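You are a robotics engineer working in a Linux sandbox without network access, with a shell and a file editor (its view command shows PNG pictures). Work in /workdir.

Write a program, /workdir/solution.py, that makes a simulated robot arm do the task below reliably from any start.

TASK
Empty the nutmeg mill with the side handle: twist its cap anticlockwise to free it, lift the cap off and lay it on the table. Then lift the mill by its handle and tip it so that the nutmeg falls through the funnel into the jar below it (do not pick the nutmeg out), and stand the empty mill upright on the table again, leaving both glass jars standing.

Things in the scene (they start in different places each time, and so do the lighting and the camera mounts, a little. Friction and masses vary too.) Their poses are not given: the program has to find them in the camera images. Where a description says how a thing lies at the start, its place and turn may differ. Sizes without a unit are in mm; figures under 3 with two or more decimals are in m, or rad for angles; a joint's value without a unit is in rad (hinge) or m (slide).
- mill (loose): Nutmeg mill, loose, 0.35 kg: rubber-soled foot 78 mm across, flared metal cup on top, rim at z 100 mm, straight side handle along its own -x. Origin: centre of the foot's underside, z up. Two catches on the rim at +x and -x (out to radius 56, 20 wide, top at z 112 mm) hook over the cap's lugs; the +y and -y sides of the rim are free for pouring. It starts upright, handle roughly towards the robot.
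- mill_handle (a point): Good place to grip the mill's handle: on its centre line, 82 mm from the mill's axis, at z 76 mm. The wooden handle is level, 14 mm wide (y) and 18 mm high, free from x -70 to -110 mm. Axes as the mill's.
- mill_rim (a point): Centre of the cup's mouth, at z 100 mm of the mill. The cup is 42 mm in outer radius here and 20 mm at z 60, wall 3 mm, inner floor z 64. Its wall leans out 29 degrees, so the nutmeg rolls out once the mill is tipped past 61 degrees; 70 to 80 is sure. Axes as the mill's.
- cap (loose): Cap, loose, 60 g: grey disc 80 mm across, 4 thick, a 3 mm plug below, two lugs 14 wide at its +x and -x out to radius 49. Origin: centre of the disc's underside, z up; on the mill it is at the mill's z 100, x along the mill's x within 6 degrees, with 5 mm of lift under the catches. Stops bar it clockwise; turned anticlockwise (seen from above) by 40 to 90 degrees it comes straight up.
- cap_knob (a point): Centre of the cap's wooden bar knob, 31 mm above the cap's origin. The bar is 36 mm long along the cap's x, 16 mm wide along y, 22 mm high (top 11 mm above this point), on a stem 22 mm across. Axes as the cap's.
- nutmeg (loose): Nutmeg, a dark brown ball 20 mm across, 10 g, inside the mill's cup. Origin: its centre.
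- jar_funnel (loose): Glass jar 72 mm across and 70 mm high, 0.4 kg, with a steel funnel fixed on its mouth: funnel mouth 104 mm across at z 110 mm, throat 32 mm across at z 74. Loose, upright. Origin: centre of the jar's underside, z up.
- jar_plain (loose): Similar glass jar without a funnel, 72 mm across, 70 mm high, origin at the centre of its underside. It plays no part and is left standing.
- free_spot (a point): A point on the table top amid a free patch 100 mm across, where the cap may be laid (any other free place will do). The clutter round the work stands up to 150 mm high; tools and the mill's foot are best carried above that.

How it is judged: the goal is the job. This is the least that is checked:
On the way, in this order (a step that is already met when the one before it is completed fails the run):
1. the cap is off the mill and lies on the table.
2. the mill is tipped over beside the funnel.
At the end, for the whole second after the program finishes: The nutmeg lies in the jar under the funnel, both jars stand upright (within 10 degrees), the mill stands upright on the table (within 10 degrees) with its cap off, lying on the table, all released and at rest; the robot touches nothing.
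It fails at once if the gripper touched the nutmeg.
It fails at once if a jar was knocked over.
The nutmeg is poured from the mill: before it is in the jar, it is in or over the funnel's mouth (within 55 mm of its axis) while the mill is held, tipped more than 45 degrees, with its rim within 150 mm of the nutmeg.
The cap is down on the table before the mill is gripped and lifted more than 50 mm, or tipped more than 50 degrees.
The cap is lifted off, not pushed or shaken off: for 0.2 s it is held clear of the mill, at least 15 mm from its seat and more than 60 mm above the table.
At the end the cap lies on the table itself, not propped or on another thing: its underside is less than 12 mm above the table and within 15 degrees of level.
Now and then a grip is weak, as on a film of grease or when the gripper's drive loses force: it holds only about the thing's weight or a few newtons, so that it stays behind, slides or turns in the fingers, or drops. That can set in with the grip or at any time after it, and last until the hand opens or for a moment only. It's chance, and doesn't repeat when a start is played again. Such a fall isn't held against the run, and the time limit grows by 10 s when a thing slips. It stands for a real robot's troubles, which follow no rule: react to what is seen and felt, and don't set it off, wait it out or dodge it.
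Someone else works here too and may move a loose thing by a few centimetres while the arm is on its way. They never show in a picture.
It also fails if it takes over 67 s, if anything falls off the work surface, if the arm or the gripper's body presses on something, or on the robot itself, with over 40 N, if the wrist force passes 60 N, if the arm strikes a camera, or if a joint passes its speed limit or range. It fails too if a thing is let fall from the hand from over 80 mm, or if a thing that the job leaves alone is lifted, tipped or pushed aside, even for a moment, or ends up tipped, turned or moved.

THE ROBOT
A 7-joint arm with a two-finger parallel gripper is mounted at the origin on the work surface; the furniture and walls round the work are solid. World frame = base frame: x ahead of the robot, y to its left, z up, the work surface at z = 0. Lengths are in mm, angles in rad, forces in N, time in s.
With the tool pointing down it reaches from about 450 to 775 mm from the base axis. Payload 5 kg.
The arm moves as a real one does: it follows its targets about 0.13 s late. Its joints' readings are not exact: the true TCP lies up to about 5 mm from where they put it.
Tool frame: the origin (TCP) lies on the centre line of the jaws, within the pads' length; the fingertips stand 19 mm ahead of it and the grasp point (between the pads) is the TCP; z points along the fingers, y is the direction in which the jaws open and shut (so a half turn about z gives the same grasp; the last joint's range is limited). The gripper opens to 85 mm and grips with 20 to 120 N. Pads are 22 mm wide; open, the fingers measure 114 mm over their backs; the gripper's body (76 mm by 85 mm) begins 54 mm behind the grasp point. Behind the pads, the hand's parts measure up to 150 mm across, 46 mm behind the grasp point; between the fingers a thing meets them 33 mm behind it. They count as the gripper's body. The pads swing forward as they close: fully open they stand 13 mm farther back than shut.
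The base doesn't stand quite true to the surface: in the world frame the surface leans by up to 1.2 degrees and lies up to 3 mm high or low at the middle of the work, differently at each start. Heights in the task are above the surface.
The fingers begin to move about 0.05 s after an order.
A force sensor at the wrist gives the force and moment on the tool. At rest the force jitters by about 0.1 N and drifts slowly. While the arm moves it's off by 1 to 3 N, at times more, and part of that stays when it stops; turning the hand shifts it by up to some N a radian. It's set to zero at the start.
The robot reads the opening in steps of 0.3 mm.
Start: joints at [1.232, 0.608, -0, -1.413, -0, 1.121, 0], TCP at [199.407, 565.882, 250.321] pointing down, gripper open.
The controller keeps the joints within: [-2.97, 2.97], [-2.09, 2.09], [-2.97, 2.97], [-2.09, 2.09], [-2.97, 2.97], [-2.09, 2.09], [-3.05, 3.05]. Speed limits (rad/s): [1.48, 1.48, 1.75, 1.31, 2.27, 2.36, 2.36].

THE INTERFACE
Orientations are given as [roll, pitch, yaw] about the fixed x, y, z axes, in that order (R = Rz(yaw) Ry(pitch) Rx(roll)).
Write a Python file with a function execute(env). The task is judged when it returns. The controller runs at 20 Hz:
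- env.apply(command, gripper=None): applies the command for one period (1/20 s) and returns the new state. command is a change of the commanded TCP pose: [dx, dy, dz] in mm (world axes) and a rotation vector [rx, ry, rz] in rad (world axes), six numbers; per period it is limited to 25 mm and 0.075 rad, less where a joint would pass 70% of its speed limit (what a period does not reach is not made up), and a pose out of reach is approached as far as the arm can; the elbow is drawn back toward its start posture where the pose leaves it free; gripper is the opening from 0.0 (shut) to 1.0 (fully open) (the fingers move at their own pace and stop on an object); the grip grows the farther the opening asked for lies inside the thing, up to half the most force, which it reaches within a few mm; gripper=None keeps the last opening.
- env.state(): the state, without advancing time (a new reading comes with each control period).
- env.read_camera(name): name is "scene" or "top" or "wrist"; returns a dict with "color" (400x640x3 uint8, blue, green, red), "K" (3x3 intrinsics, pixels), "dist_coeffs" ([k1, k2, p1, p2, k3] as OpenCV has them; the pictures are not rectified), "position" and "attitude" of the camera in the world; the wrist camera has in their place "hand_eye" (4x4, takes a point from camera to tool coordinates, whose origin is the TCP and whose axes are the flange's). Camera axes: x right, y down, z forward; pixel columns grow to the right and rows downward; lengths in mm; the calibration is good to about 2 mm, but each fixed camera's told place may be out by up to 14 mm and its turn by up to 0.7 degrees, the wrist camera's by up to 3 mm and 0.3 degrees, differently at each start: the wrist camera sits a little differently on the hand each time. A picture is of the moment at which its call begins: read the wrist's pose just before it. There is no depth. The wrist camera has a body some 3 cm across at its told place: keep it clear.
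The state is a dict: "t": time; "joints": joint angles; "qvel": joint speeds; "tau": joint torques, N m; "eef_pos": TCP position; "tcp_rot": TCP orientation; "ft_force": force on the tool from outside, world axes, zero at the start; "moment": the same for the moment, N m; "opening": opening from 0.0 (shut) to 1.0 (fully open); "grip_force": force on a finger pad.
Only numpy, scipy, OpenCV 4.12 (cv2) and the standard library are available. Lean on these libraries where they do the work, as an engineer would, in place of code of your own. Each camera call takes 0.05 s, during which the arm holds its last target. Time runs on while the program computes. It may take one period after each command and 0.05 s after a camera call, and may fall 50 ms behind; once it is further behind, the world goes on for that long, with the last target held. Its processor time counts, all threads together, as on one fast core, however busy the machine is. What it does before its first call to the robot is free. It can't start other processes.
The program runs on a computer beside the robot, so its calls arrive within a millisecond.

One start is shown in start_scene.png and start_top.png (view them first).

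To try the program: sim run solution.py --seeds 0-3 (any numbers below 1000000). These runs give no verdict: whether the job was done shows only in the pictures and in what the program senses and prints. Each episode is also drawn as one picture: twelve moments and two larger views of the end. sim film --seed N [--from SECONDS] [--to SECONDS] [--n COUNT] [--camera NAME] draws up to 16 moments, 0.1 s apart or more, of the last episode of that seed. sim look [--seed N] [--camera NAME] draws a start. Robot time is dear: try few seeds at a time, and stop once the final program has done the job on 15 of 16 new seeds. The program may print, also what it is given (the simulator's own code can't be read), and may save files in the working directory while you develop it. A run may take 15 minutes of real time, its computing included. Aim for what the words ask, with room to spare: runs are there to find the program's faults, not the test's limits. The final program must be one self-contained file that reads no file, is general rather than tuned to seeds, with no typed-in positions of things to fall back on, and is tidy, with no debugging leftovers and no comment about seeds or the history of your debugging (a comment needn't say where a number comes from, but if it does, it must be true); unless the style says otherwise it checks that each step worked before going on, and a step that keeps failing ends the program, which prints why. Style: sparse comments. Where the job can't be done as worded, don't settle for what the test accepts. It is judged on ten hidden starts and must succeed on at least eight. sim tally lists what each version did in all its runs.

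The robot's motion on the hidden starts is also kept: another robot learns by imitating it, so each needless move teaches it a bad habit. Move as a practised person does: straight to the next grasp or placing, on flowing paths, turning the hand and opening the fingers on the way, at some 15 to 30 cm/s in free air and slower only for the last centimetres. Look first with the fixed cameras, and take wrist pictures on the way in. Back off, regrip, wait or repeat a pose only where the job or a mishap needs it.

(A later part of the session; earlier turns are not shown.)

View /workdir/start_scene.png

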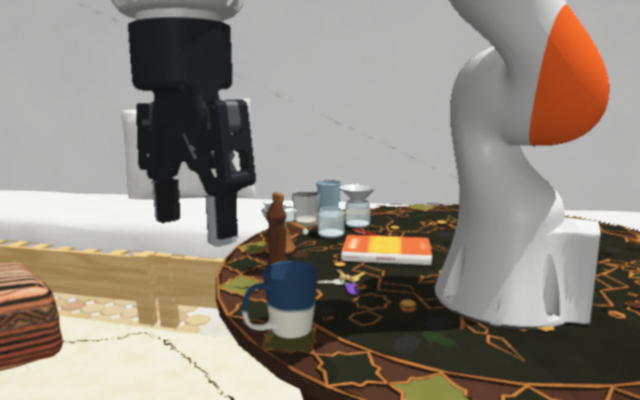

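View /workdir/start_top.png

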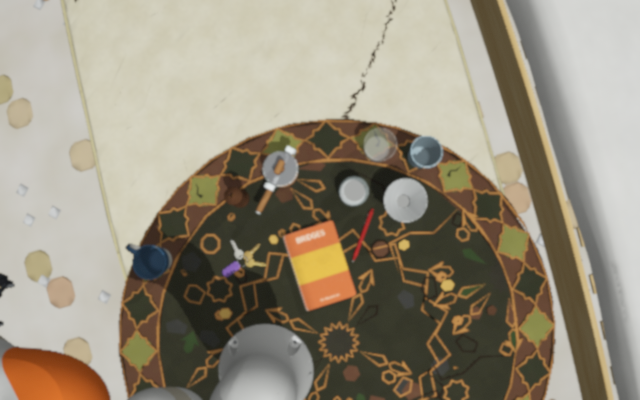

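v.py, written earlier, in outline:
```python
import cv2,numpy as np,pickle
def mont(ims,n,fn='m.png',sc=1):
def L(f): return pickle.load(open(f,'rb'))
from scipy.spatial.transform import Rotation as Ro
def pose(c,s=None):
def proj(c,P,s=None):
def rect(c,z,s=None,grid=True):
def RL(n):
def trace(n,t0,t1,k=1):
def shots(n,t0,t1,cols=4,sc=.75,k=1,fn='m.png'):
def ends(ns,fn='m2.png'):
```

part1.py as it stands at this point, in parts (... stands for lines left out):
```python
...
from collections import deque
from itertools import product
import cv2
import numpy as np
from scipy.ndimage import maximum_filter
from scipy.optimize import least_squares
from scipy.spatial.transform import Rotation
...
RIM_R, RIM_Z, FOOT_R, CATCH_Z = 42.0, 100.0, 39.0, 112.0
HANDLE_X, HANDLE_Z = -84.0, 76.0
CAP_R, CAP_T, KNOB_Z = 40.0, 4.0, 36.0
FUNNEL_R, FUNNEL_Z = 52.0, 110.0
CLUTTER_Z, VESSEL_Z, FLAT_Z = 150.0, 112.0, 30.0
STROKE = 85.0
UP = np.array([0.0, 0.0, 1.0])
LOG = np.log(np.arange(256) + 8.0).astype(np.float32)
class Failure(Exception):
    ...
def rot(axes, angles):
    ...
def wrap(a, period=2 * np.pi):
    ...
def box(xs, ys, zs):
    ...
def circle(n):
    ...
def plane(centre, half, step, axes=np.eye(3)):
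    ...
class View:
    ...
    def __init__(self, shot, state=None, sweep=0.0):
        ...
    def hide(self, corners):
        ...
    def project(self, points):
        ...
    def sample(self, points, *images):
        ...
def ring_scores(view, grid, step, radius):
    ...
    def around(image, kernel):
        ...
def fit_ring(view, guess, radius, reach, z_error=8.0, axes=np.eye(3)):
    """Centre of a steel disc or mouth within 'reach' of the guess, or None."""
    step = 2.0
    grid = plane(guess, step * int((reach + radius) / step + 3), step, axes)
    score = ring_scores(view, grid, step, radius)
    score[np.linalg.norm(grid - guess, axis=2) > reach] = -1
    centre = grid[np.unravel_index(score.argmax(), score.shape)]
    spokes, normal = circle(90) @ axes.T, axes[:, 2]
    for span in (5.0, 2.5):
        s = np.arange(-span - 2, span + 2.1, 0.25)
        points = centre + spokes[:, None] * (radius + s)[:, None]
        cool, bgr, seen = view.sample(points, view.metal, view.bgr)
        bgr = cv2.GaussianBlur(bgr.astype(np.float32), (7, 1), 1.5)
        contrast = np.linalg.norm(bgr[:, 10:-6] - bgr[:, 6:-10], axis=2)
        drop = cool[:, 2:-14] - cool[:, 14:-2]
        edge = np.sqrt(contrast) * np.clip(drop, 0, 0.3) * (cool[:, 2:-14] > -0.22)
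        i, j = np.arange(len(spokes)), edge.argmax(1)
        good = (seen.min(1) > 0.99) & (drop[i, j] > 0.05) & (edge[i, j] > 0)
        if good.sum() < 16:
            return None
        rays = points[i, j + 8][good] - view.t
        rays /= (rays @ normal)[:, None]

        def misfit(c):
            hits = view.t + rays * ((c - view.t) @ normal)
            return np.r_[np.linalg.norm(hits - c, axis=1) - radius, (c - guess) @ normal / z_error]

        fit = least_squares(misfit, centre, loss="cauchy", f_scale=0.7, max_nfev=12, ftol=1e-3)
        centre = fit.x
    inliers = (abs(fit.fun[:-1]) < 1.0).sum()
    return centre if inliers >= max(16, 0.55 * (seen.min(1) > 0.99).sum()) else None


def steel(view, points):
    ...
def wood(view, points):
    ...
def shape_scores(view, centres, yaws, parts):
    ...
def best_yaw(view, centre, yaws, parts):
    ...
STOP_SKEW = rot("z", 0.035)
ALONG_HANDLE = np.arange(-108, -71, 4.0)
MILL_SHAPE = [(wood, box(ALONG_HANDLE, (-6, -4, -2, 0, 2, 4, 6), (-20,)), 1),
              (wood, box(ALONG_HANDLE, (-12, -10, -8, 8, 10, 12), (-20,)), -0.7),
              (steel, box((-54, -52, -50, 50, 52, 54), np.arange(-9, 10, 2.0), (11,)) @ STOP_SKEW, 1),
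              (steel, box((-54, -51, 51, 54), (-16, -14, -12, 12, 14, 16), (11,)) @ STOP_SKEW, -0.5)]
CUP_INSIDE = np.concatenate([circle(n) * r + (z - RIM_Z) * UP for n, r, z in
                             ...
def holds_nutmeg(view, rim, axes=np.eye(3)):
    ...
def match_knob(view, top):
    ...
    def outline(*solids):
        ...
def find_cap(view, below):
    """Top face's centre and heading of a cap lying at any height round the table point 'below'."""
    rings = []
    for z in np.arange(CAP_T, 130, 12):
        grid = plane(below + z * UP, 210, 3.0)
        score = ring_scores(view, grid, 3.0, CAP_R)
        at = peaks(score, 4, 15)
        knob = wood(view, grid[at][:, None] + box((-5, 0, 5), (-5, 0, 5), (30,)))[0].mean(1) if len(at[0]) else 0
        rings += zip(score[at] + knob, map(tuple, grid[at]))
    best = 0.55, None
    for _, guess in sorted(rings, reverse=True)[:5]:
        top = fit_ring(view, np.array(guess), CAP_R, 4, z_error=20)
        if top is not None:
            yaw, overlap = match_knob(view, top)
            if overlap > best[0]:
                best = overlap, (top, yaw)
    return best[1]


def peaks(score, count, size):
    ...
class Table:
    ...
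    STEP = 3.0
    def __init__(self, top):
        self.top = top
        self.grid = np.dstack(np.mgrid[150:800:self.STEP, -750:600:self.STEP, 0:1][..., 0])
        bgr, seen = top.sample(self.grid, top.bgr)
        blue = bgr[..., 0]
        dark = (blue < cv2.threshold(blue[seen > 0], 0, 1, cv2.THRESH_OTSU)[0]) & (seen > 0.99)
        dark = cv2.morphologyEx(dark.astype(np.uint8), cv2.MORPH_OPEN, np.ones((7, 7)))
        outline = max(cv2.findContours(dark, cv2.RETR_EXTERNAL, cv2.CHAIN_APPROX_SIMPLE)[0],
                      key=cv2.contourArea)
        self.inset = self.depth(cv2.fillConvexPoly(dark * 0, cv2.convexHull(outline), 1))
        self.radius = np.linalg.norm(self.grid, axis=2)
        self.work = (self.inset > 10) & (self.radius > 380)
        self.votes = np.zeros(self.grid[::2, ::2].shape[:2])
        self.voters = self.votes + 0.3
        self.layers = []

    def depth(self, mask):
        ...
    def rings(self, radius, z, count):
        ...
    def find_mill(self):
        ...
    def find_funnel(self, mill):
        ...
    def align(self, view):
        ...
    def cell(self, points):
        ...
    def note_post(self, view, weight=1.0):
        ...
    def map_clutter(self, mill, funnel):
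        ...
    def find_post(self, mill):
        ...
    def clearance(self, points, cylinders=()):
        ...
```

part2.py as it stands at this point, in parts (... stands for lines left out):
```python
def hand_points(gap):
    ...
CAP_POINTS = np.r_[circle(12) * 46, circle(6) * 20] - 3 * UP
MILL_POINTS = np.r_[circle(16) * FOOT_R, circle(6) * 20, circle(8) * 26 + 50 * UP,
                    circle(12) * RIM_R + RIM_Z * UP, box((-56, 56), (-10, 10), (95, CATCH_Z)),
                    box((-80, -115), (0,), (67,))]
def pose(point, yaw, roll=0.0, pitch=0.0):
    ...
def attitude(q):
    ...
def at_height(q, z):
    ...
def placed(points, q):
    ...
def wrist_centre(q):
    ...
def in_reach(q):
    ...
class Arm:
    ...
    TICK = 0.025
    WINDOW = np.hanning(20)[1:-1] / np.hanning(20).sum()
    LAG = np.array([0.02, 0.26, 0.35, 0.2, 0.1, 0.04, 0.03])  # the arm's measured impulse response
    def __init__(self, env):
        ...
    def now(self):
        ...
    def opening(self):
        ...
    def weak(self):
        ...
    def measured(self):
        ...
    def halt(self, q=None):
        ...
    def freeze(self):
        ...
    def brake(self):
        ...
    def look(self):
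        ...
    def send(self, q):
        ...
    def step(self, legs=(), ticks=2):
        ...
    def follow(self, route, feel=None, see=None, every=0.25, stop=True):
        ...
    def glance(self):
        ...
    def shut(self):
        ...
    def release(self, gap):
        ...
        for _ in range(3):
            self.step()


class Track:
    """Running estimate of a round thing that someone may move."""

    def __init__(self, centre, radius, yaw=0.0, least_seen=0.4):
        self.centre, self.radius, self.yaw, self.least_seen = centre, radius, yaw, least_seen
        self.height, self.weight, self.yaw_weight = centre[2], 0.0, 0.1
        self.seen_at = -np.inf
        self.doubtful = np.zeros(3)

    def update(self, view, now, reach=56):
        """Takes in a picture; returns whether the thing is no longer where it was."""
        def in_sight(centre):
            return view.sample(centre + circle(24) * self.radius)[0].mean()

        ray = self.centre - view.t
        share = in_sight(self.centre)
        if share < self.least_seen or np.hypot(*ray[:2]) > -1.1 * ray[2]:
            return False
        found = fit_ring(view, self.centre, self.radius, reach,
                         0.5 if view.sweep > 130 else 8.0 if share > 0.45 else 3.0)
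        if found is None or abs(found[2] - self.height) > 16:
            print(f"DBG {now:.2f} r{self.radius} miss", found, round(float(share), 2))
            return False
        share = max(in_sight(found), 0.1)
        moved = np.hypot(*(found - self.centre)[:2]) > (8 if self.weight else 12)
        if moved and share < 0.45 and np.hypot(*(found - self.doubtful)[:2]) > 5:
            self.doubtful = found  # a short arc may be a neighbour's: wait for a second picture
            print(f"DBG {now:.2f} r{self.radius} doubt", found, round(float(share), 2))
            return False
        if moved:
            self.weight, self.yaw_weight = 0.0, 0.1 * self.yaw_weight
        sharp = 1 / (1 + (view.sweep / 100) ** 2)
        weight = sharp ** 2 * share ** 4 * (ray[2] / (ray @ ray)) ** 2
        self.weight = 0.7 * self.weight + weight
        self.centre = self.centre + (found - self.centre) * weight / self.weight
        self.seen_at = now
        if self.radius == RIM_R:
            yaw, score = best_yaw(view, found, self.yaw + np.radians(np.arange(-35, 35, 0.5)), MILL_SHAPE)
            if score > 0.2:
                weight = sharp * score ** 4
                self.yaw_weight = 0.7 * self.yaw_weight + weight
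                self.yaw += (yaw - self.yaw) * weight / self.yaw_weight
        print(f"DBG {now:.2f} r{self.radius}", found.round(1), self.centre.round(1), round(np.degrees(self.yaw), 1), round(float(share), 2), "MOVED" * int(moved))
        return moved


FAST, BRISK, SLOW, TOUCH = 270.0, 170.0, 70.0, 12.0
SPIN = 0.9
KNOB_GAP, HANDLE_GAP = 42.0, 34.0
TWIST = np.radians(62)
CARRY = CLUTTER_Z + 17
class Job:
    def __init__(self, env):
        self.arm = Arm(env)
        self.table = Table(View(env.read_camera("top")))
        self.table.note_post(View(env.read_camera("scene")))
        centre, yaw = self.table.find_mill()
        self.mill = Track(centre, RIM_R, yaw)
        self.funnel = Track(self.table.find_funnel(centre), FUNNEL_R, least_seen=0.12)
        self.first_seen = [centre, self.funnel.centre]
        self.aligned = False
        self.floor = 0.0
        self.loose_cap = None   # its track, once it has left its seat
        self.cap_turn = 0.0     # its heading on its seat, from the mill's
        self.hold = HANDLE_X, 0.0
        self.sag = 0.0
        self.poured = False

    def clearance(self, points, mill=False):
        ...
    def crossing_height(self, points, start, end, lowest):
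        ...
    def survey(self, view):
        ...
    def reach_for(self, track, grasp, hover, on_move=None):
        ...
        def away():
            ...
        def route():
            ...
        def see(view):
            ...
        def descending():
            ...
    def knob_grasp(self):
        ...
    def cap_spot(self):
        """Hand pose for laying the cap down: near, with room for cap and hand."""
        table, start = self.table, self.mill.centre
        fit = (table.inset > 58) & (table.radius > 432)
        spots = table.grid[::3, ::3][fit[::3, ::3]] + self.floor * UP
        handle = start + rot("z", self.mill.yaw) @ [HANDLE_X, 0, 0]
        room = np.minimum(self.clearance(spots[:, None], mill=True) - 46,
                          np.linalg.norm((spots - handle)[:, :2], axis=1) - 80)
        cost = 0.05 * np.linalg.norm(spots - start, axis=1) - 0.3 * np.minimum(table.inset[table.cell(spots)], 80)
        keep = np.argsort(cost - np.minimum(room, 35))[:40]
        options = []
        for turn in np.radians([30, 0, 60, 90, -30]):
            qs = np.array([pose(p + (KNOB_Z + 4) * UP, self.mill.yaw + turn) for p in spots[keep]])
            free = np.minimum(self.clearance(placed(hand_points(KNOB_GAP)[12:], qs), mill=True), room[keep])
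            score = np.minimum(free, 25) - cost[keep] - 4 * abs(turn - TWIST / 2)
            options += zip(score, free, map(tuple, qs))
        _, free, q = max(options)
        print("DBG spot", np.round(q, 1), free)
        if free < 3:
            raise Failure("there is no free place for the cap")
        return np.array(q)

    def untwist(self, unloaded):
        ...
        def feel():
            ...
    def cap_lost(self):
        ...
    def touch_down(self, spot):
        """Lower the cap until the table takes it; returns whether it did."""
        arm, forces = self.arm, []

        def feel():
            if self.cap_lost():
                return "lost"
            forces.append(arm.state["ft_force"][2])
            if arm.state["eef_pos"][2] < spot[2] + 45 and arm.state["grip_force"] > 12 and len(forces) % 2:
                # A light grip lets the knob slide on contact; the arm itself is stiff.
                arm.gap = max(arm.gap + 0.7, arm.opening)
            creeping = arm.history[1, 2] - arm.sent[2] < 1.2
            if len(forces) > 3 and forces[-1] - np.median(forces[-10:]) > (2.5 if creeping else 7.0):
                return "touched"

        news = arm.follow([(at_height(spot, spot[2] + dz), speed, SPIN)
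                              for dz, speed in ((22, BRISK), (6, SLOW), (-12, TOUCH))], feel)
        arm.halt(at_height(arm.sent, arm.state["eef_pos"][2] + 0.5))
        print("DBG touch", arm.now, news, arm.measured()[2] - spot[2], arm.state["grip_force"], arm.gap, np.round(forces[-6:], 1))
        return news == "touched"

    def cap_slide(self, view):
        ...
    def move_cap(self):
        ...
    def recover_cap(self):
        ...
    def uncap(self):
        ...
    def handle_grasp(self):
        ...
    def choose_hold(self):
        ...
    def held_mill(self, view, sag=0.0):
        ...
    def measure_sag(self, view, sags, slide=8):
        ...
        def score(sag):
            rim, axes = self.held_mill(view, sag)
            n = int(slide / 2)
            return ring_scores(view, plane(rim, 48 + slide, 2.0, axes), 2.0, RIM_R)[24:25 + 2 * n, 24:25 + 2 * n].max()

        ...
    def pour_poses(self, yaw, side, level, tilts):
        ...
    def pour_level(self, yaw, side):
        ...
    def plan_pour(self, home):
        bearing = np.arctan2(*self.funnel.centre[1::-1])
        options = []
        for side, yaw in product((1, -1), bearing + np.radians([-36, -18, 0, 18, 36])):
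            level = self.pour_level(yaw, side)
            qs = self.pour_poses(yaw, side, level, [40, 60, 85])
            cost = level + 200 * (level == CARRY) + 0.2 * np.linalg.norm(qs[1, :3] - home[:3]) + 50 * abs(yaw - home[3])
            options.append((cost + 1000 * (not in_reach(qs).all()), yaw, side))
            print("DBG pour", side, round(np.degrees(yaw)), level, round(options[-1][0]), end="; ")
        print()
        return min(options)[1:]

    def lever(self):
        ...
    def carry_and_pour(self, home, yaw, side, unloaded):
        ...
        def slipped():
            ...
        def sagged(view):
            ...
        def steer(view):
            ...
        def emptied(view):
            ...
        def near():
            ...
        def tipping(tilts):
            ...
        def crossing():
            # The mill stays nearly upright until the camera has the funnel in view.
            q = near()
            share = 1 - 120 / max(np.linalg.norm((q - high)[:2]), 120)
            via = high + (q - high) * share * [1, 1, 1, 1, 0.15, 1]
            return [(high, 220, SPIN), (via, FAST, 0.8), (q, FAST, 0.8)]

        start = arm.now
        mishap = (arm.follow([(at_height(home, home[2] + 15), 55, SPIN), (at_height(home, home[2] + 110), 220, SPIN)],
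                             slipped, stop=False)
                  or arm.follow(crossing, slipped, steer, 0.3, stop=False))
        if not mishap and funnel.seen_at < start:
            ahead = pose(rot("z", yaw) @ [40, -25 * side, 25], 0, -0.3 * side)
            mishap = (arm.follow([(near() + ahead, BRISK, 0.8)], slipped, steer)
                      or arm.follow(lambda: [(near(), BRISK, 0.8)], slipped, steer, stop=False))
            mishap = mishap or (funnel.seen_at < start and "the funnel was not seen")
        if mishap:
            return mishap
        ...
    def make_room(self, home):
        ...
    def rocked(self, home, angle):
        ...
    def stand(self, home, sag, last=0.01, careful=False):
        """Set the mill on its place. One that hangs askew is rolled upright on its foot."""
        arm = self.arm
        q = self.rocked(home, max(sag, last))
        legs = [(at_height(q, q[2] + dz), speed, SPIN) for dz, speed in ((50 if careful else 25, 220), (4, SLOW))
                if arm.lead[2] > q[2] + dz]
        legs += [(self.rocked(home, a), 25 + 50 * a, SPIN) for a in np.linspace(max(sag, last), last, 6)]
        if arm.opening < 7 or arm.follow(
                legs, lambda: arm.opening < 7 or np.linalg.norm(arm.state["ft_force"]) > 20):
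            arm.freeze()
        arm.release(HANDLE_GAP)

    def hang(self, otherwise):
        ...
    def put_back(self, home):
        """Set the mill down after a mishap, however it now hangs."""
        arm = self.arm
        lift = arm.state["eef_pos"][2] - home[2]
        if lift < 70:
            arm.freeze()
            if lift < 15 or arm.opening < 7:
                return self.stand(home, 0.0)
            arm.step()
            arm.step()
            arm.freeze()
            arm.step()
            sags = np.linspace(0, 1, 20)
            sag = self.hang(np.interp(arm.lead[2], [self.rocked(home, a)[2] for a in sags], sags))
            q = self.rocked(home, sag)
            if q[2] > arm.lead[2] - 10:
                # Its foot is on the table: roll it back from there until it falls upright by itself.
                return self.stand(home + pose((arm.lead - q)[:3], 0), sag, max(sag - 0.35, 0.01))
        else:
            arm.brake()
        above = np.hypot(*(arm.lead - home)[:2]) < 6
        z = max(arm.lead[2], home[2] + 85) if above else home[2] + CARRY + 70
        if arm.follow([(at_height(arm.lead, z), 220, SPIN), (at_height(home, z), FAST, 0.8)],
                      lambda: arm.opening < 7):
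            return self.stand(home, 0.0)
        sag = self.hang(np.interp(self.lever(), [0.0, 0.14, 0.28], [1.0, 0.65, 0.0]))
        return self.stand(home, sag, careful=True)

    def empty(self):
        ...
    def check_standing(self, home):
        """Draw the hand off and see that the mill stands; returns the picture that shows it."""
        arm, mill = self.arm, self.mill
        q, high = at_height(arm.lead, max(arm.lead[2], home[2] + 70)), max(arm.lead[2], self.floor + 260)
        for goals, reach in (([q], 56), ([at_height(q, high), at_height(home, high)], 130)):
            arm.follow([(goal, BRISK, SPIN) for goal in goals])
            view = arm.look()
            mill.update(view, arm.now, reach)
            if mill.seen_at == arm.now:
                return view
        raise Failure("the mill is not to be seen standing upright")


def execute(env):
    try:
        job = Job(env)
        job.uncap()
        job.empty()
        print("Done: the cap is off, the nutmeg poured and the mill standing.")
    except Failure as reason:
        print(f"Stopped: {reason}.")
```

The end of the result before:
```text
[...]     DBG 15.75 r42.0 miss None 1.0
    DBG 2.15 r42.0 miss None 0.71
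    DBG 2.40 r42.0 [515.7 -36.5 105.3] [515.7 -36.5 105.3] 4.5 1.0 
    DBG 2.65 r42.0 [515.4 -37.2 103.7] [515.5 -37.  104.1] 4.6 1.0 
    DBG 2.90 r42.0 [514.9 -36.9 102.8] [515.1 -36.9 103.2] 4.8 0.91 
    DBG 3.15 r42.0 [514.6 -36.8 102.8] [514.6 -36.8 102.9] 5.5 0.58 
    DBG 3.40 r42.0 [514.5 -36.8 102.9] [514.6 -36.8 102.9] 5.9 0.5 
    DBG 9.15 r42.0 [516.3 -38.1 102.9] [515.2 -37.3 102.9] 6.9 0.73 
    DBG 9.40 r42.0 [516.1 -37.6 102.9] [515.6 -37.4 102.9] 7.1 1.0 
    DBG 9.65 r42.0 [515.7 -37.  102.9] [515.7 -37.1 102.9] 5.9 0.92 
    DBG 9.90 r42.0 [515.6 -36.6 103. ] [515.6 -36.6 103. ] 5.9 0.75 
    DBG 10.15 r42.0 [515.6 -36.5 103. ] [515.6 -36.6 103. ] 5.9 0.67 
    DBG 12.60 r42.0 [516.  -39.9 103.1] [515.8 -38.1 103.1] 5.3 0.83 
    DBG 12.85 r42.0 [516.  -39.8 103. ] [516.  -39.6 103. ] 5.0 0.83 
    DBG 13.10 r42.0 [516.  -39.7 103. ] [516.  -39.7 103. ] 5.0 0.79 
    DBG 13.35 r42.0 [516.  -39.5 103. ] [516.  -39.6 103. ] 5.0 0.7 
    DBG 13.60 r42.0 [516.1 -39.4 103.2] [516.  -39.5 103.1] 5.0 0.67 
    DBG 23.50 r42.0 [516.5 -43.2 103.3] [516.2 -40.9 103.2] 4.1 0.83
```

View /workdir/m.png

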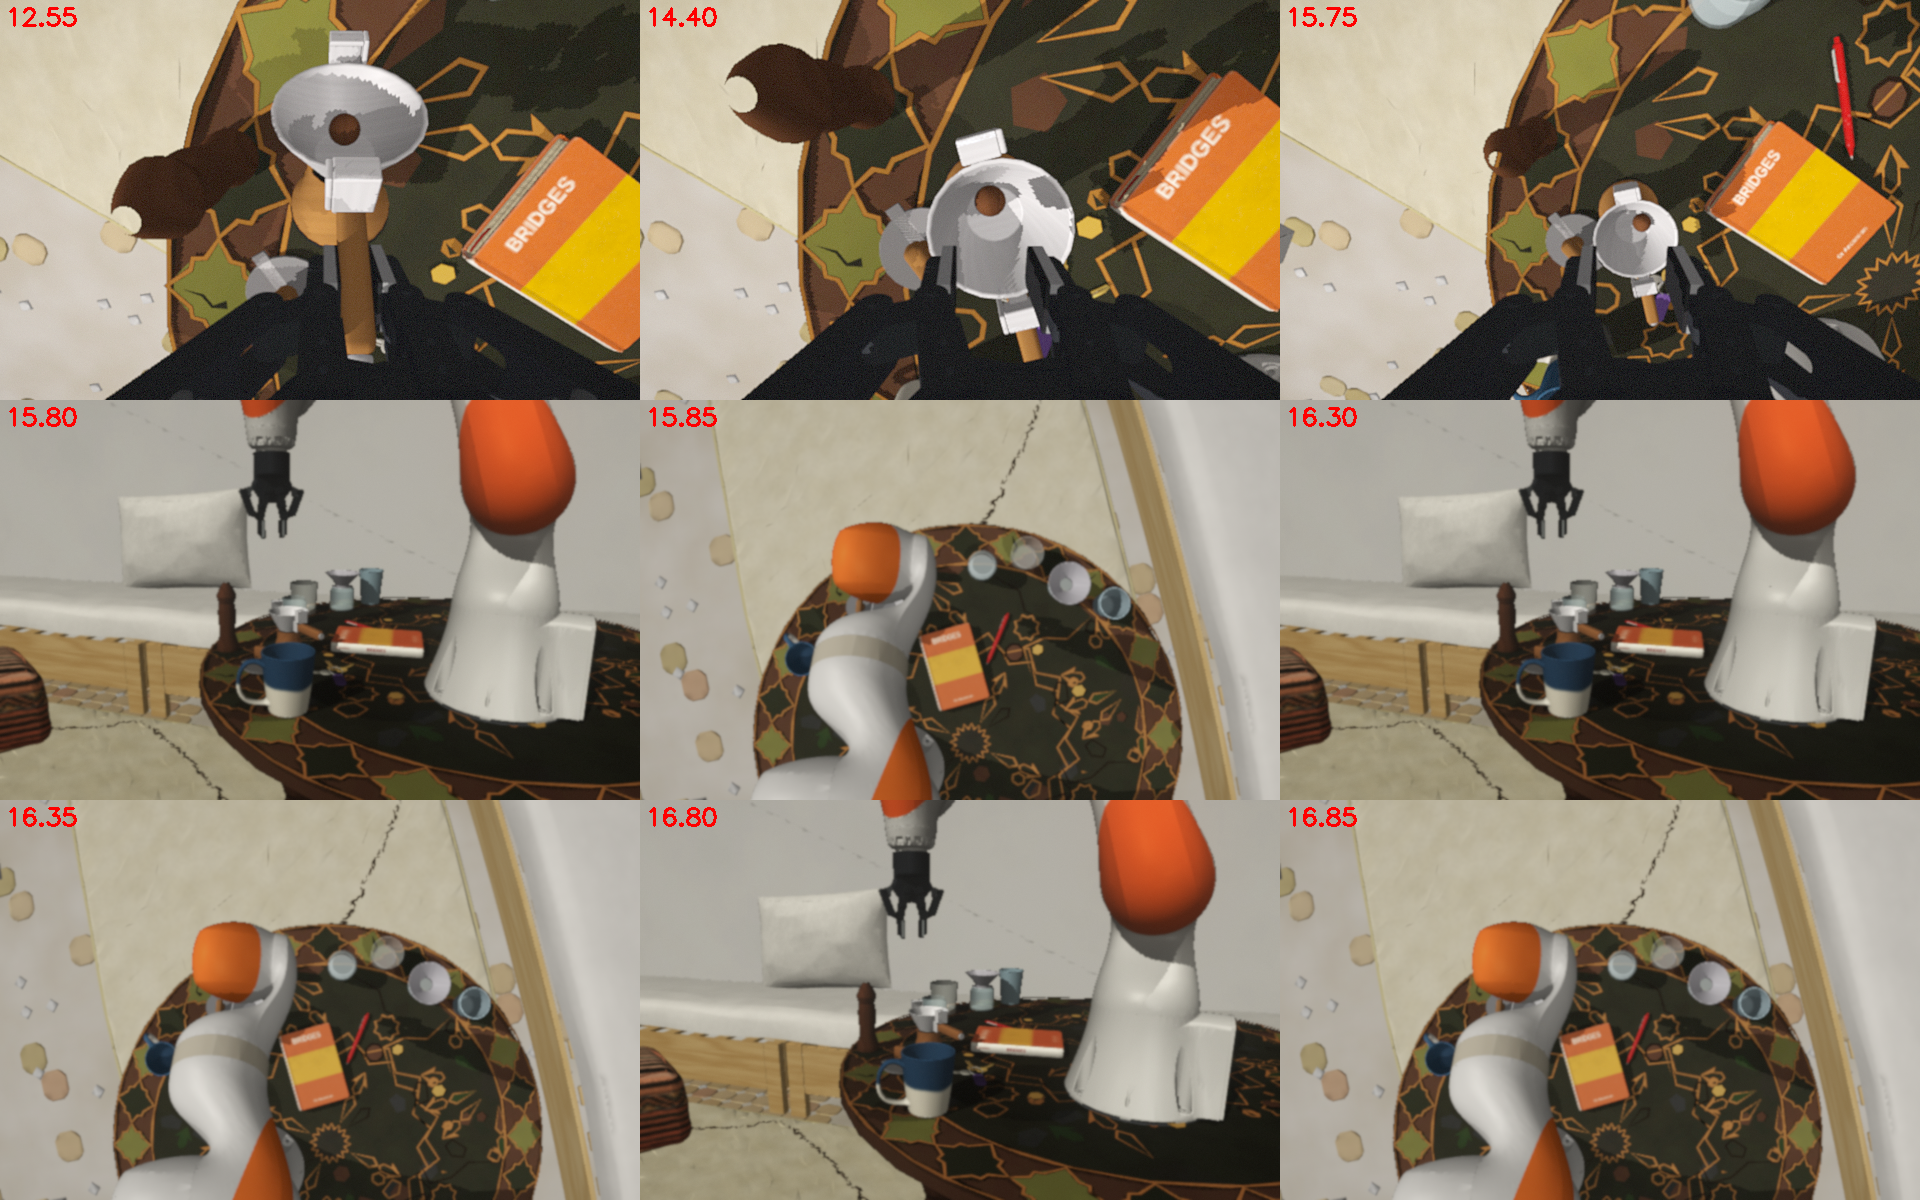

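```bash
cd /workdir; cat > t12.py <<'E'
exec(open('part1.py').read()+open('part2.py').read())
from v import RL
st,sh=RL(32)
nm,s,r=[x for x in sh if x[0]=='wrist'][-1]
v=View(r,s); c=np.array([528,-52.9,104.3])
g=plane(c,176,2.); sc=ring_scores(v,g,2.,42); at=peaks(sc,4,15); print(g[at],sc[at])
for p in g[at]: print(fit_ring(v,p,42,6), v.sample(p+circle(24)*42)[0].mean())
E
python3 t12.py
```

```text
[[ 406.    23.1  104.3]
 [ 538.  -174.9  104.3]
 [ 430.    75.1  104.3]
 [ 568.   123.1  104.3]] [0.55176085 0.52802765 0.4371005  0.35588154]
[407.69825136  26.5178584  107.19498995] 0.4700521
None 0.33333334
None 0.5416667
None 1.0
```

```bash
cd /workdir; cat > build.py <<'E'
import re
s=open('part1.py').read()+open('part2.py').read()
s=''.join(l for l in s.splitlines(True) if 'DBG' not in l and l.strip() not in ('pass_','print()'))
def r(a,b):
    global s
    assert s.count(a)==1,(a,s.count(a)); s=s.replace(a,b)
r("""24]))
                pass
""","24]))\n")
r("        self.layers = []\n","        self.layers, self.post, self.shift = [], None, np.zeros(3)\n")
r("radius, yaw=0.0, least_seen=0.4):\n        self.centre, self.radius, self.yaw, self.least_seen = centre, radius, yaw, least_seen\n",
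  "radius, yaw=0.0, shape=None, least_seen=0.4):\n        self.centre, self.radius, self.yaw = centre, radius, yaw\n        self.shape, self.least_seen = shape, least_seen\n")
r("if self.radius == RIM_R:","if self.shape:")
r("np.arange(-35, 35, 0.5)), MILL_SHAPE)","np.arange(-35, 35, 0.5)), self.shape)")
r("Track(centre, RIM_R, yaw)","Track(centre, RIM_R, yaw, MILL_SHAPE)")
r("""                return None

    def glance""","""                return None
            if rest > 60:
                raise Failure("the arm cannot reach its goal")

    def glance""")
r("""                return self.stand(home + pose((arm.lead - q)[:3], 0), sag, max(sag - 0.35, 0.01))
""","""                shift = (arm.lead - q)[:3]
                self.mill.centre = self.mill.centre + shift * [1, 1, 0]
                return self.stand(home + pose(shift, 0), sag, max(sag - 0.35, 0.01))
""")
r("""        q, high = at_height(arm.lead, max(arm.lead[2], home[2] + 70)), max(arm.lead[2], self.floor + 260)
        for goals, reach in (([q], 56), ([at_height(q, high), at_height(home, high)], 130)):
""","""        q = at_height(arm.lead, max(arm.lead[2], home[2] + 70))
        overview = [at_height(p, max(q[2], self.floor + 260)) for p in (q, self.handle_grasp())]
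        if not in_reach(overview[1]):
            overview[1] = at_height(home, overview[1][2])
        for goals, reach in (([q], 56), (overview, 130)):
""")
r("""speed, SPIN)
                              for dz, speed""","""speed, SPIN)
                           for dz, speed""")
r("""            return ring_scores(view, plane(rim, 48 + slide, 2.0, axes), 2.0, RIM_R)[24:25 + 2 * n, 24:25 + 2 * n].max()
""","""            return ring_scores(view, plane(rim, 48 + slide, 2.0, axes), 2.0, RIM_R)[24:-24, 24:-24].max()
""")
r("            n = int(slide / 2)\n","")
r("""            cost = level + 200 * (level == CARRY) + 0.2 * np.linalg.norm(qs[1, :3] - home[:3]) + 50 * abs(yaw - home[3])
            options.append((cost + 1000 * (not in_reach(qs).all()), yaw, side))
""","""            way = 0.2 * np.linalg.norm(qs[1, :3] - home[:3]) + 50 * abs(yaw - home[3])
            cost = way + level + 200 * (level == CARRY) + 1000 * (not in_reach(qs).all())
            options.append((cost, yaw, side))
""")
r("""        mishap = (arm.follow([(at_height(home, home[2] + 15), 55, SPIN), (at_height(home, home[2] + 110), 220, SPIN)],
                             slipped, stop=False)
                  or arm.follow(crossing, slipped, steer, 0.3, stop=False))
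""","""        lift_off = [(at_height(home, home[2] + dz), speed, SPIN) for dz, speed in ((15, 55), (110, 220))]
        mishap = (arm.follow(lift_off, slipped, stop=False)
                  or arm.follow(crossing, slipped, steer, 0.3, stop=False))
""")
r("""        knob = wood(view, grid[at][:, None] + box((-5, 0, 5), (-5, 0, 5), (30,)))[0].mean(1) if len(at[0]) else 0
        rings += zip(score[at] + knob, map(tuple, grid[at]))
""","""        if len(at[0]):
            knob = wood(view, grid[at][:, None] + box((-5, 0, 5), (-5, 0, 5), (30,)))[0].mean(1)
            rings += zip(score[at] + knob, map(tuple, grid[at]))
""")
r("""        cost = 0.05 * np.linalg.norm(spots - start, axis=1) - 0.3 * np.minimum(table.inset[table.cell(spots)], 80)
""","""        inset = np.minimum(table.inset[table.cell(spots)], 80)
        cost = 0.05 * np.linalg.norm(spots - start, axis=1) - 0.3 * inset
""")
r("""        legs = [(at_height(q, q[2] + dz), speed, SPIN) for dz, speed in ((50 if careful else 25, 220), (4, SLOW))
                if arm.lead[2] > q[2] + dz]
""","""        legs = [(at_height(q, q[2] + dz), speed, SPIN)
                for dz, speed in ((50 if careful else 25, 220), (4, SLOW)) if arm.lead[2] > q[2] + dz]
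""")
r("Done: the cap is off, the nutmeg poured and the mill standing.","Done: cap on the table, cup emptied over the funnel, mill standing.")
open('solution.py','w').write(s)
E
python3 build.py && python3 -m py_compile solution.py; wc solution.py; awk 'length>112' solution.py; grep -n 'print\|pass' solution.py; python3 -m pyflakes solution.py; for w in $(grep -oE '\b[A-Z][A-Z_]{2,}\b' solution.py | sort -u); do c=$(grep -cw $w solution.py); [ $c -lt 2 ] && echo $w; done; sim run solution.py --seeds 100-103; sim tally | tail -3
```

```text
 1047  5722 47222 solution.py
            arm.follow([(at_height(arm.lead, max(arm.lead[2], self.floor + 200)), BRISK, SPIN), (q, FAST, SPIN)])
25:    pass
580:        """Lowest TCP height at which the given tool points pass from above start to above end."""
691:                print("The grip on the knob is weak: taking it anew.")
789:            print("The cap is not on the table yet: gripping it again.")
840:        """Lowest level of the foot at which mill and hand pass over the neighbours."""
1005:                print("The grip on the handle is weak: taking it anew.")
1013:                print(f"Mishap at {arm.now:.1f} s: {mishap}.")
1045:        print("Done: cap on the table, cup emptied over the funnel, mill standing.")
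1047:        print(f"Stopped: {reason}.")
BORDER_CONSTANT
CHAIN_APPROX_SIMPLE
INTER_LINEAR
LUT
RETR_EXTERNAL
THRESH_OTSU
TM_CCOEFF_NORMED
seed 100: ran (24.1 s, 0.05 s of it while the program computed)
  peaks (forces smoothed over 0.04 s; joint_speed as a share of its limit): {'wrist_N': 11.34, 'joint_speed': 0.56}
  printed:
    Mishap at 11.5 s: the mill slipped.
    Done: cap on the table, cup emptied over the funnel, mill standing.
seed 101: ran (20.7 s, 0.05 s of it while the program computed)
  peaks (forces smoothed over 0.04 s; joint_speed as a share of its limit): {'wrist_N': 13.55, 'joint_speed': 0.51}
  printed:
    Done: cap on the table, cup emptied over the funnel, mill standing.
seed 102: ran (23.75 s, 0.05 s of it while the program computed)
  peaks (forces smoothed over 0.04 s; joint_speed as a share of its limit): {'wrist_N': 11.1, 'joint_speed': 0.67}; upsets: ['jar_funnel was moved 26 mm at 2.8 s']
  printed:
    Mishap at 11.2 s: the mill slipped.
    Done: cap on the table, cup emptied over the funnel, mill standing.
seed 103: ran (21.97 s, 0.07 s of it while the program computed)
  peaks (forces smoothed over 0.04 s; joint_speed as a share of its limit): {'wrist_N': 11.65, 'joint_speed': 0.55}; upsets: ['jar_funnel was moved 18 mm at 13.8 s']
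  printed:
    Done: cap on the table, cup emptied over the funnel, mill standing.
seed 100 drawn, picture: /workdir/pics/film_44_100.png
seed 101 drawn, picture: /workdir/pics/film_44_101.png
seed 102 drawn, picture: /workdir/pics/film_44_102.png
seed 103 drawn, picture: /workdir/pics/film_44_103.png
4 run
version 12, dev.py: 1 runs, on seeds 26; peak wrist force 12 N, highest fall 34 mm, largest shift of a thing to be left alone 0 mm
version 13, dev.py: 2 runs, on seeds 23,27; peak wrist force 20 N, highest fall 40 mm, largest shift of a thing to be left alone 0 mm
version 14, solution.py as it stands: 4 runs, on seeds 100-103; peak wrist force 14 N, highest fall 46 mm, largest shift of a thing to be left alone 0 mm
```

View /workdir/pics/film_44_100.png

```bash
cd /workdir; sim film --seed 102 --from 10.7 --to 11.8 --n 12 --camera wrist; sim film --help | head -20
```

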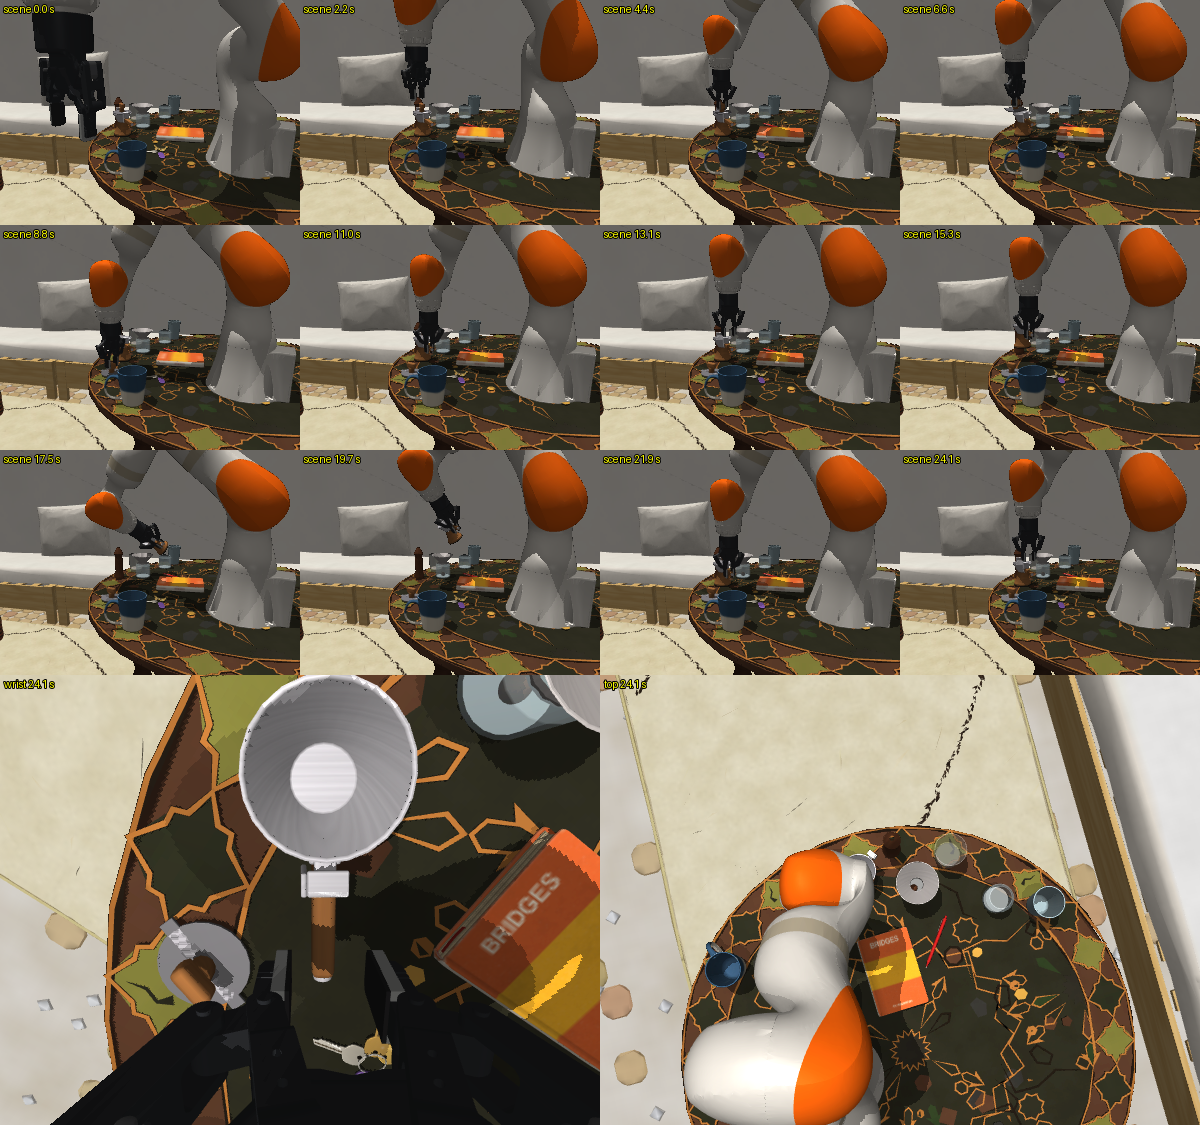

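```text
picture: /workdir/pics/part_8_102.png
usage: sim film [-h] [--seed SEED] [--from START] [--to STOP] [--n N]
                [--camera CAMERA]

options:
  -h, --help       show this help message and exit
  --seed SEED
  --from START
  --to STOP
  --n N
  --camera CAMERA
```

View /workdir/pics/part_8_102.png

```bash
cd /workdir; cat > fin.py <<'E'
import sys,glob,cv2,numpy as np,os
from v import mont
o=[]
for s in sys.argv[1:]:
    f=max(glob.glob(f'pics/film_*_{s}.png'),key=os.path.getmtime); im=cv2.imread(f)
    a=cv2.resize(im[675:,:600],(533,400)); b=cv2.resize(im[800:1000,690:1110],(840,400),interpolation=cv2.INTER_CUBIC)
    c=cv2.resize(im[520:640,960:1140],(600,400),interpolation=cv2.INTER_CUBIC)
    cv2.putText(b,s,(5,30),0,1,(0,0,255),2); o.append(np.hstack([a,b,c]))
mont(o,1,'m2.png')
E
python3 fin.py 100 101 102 103
```

View /workdir/m2.png

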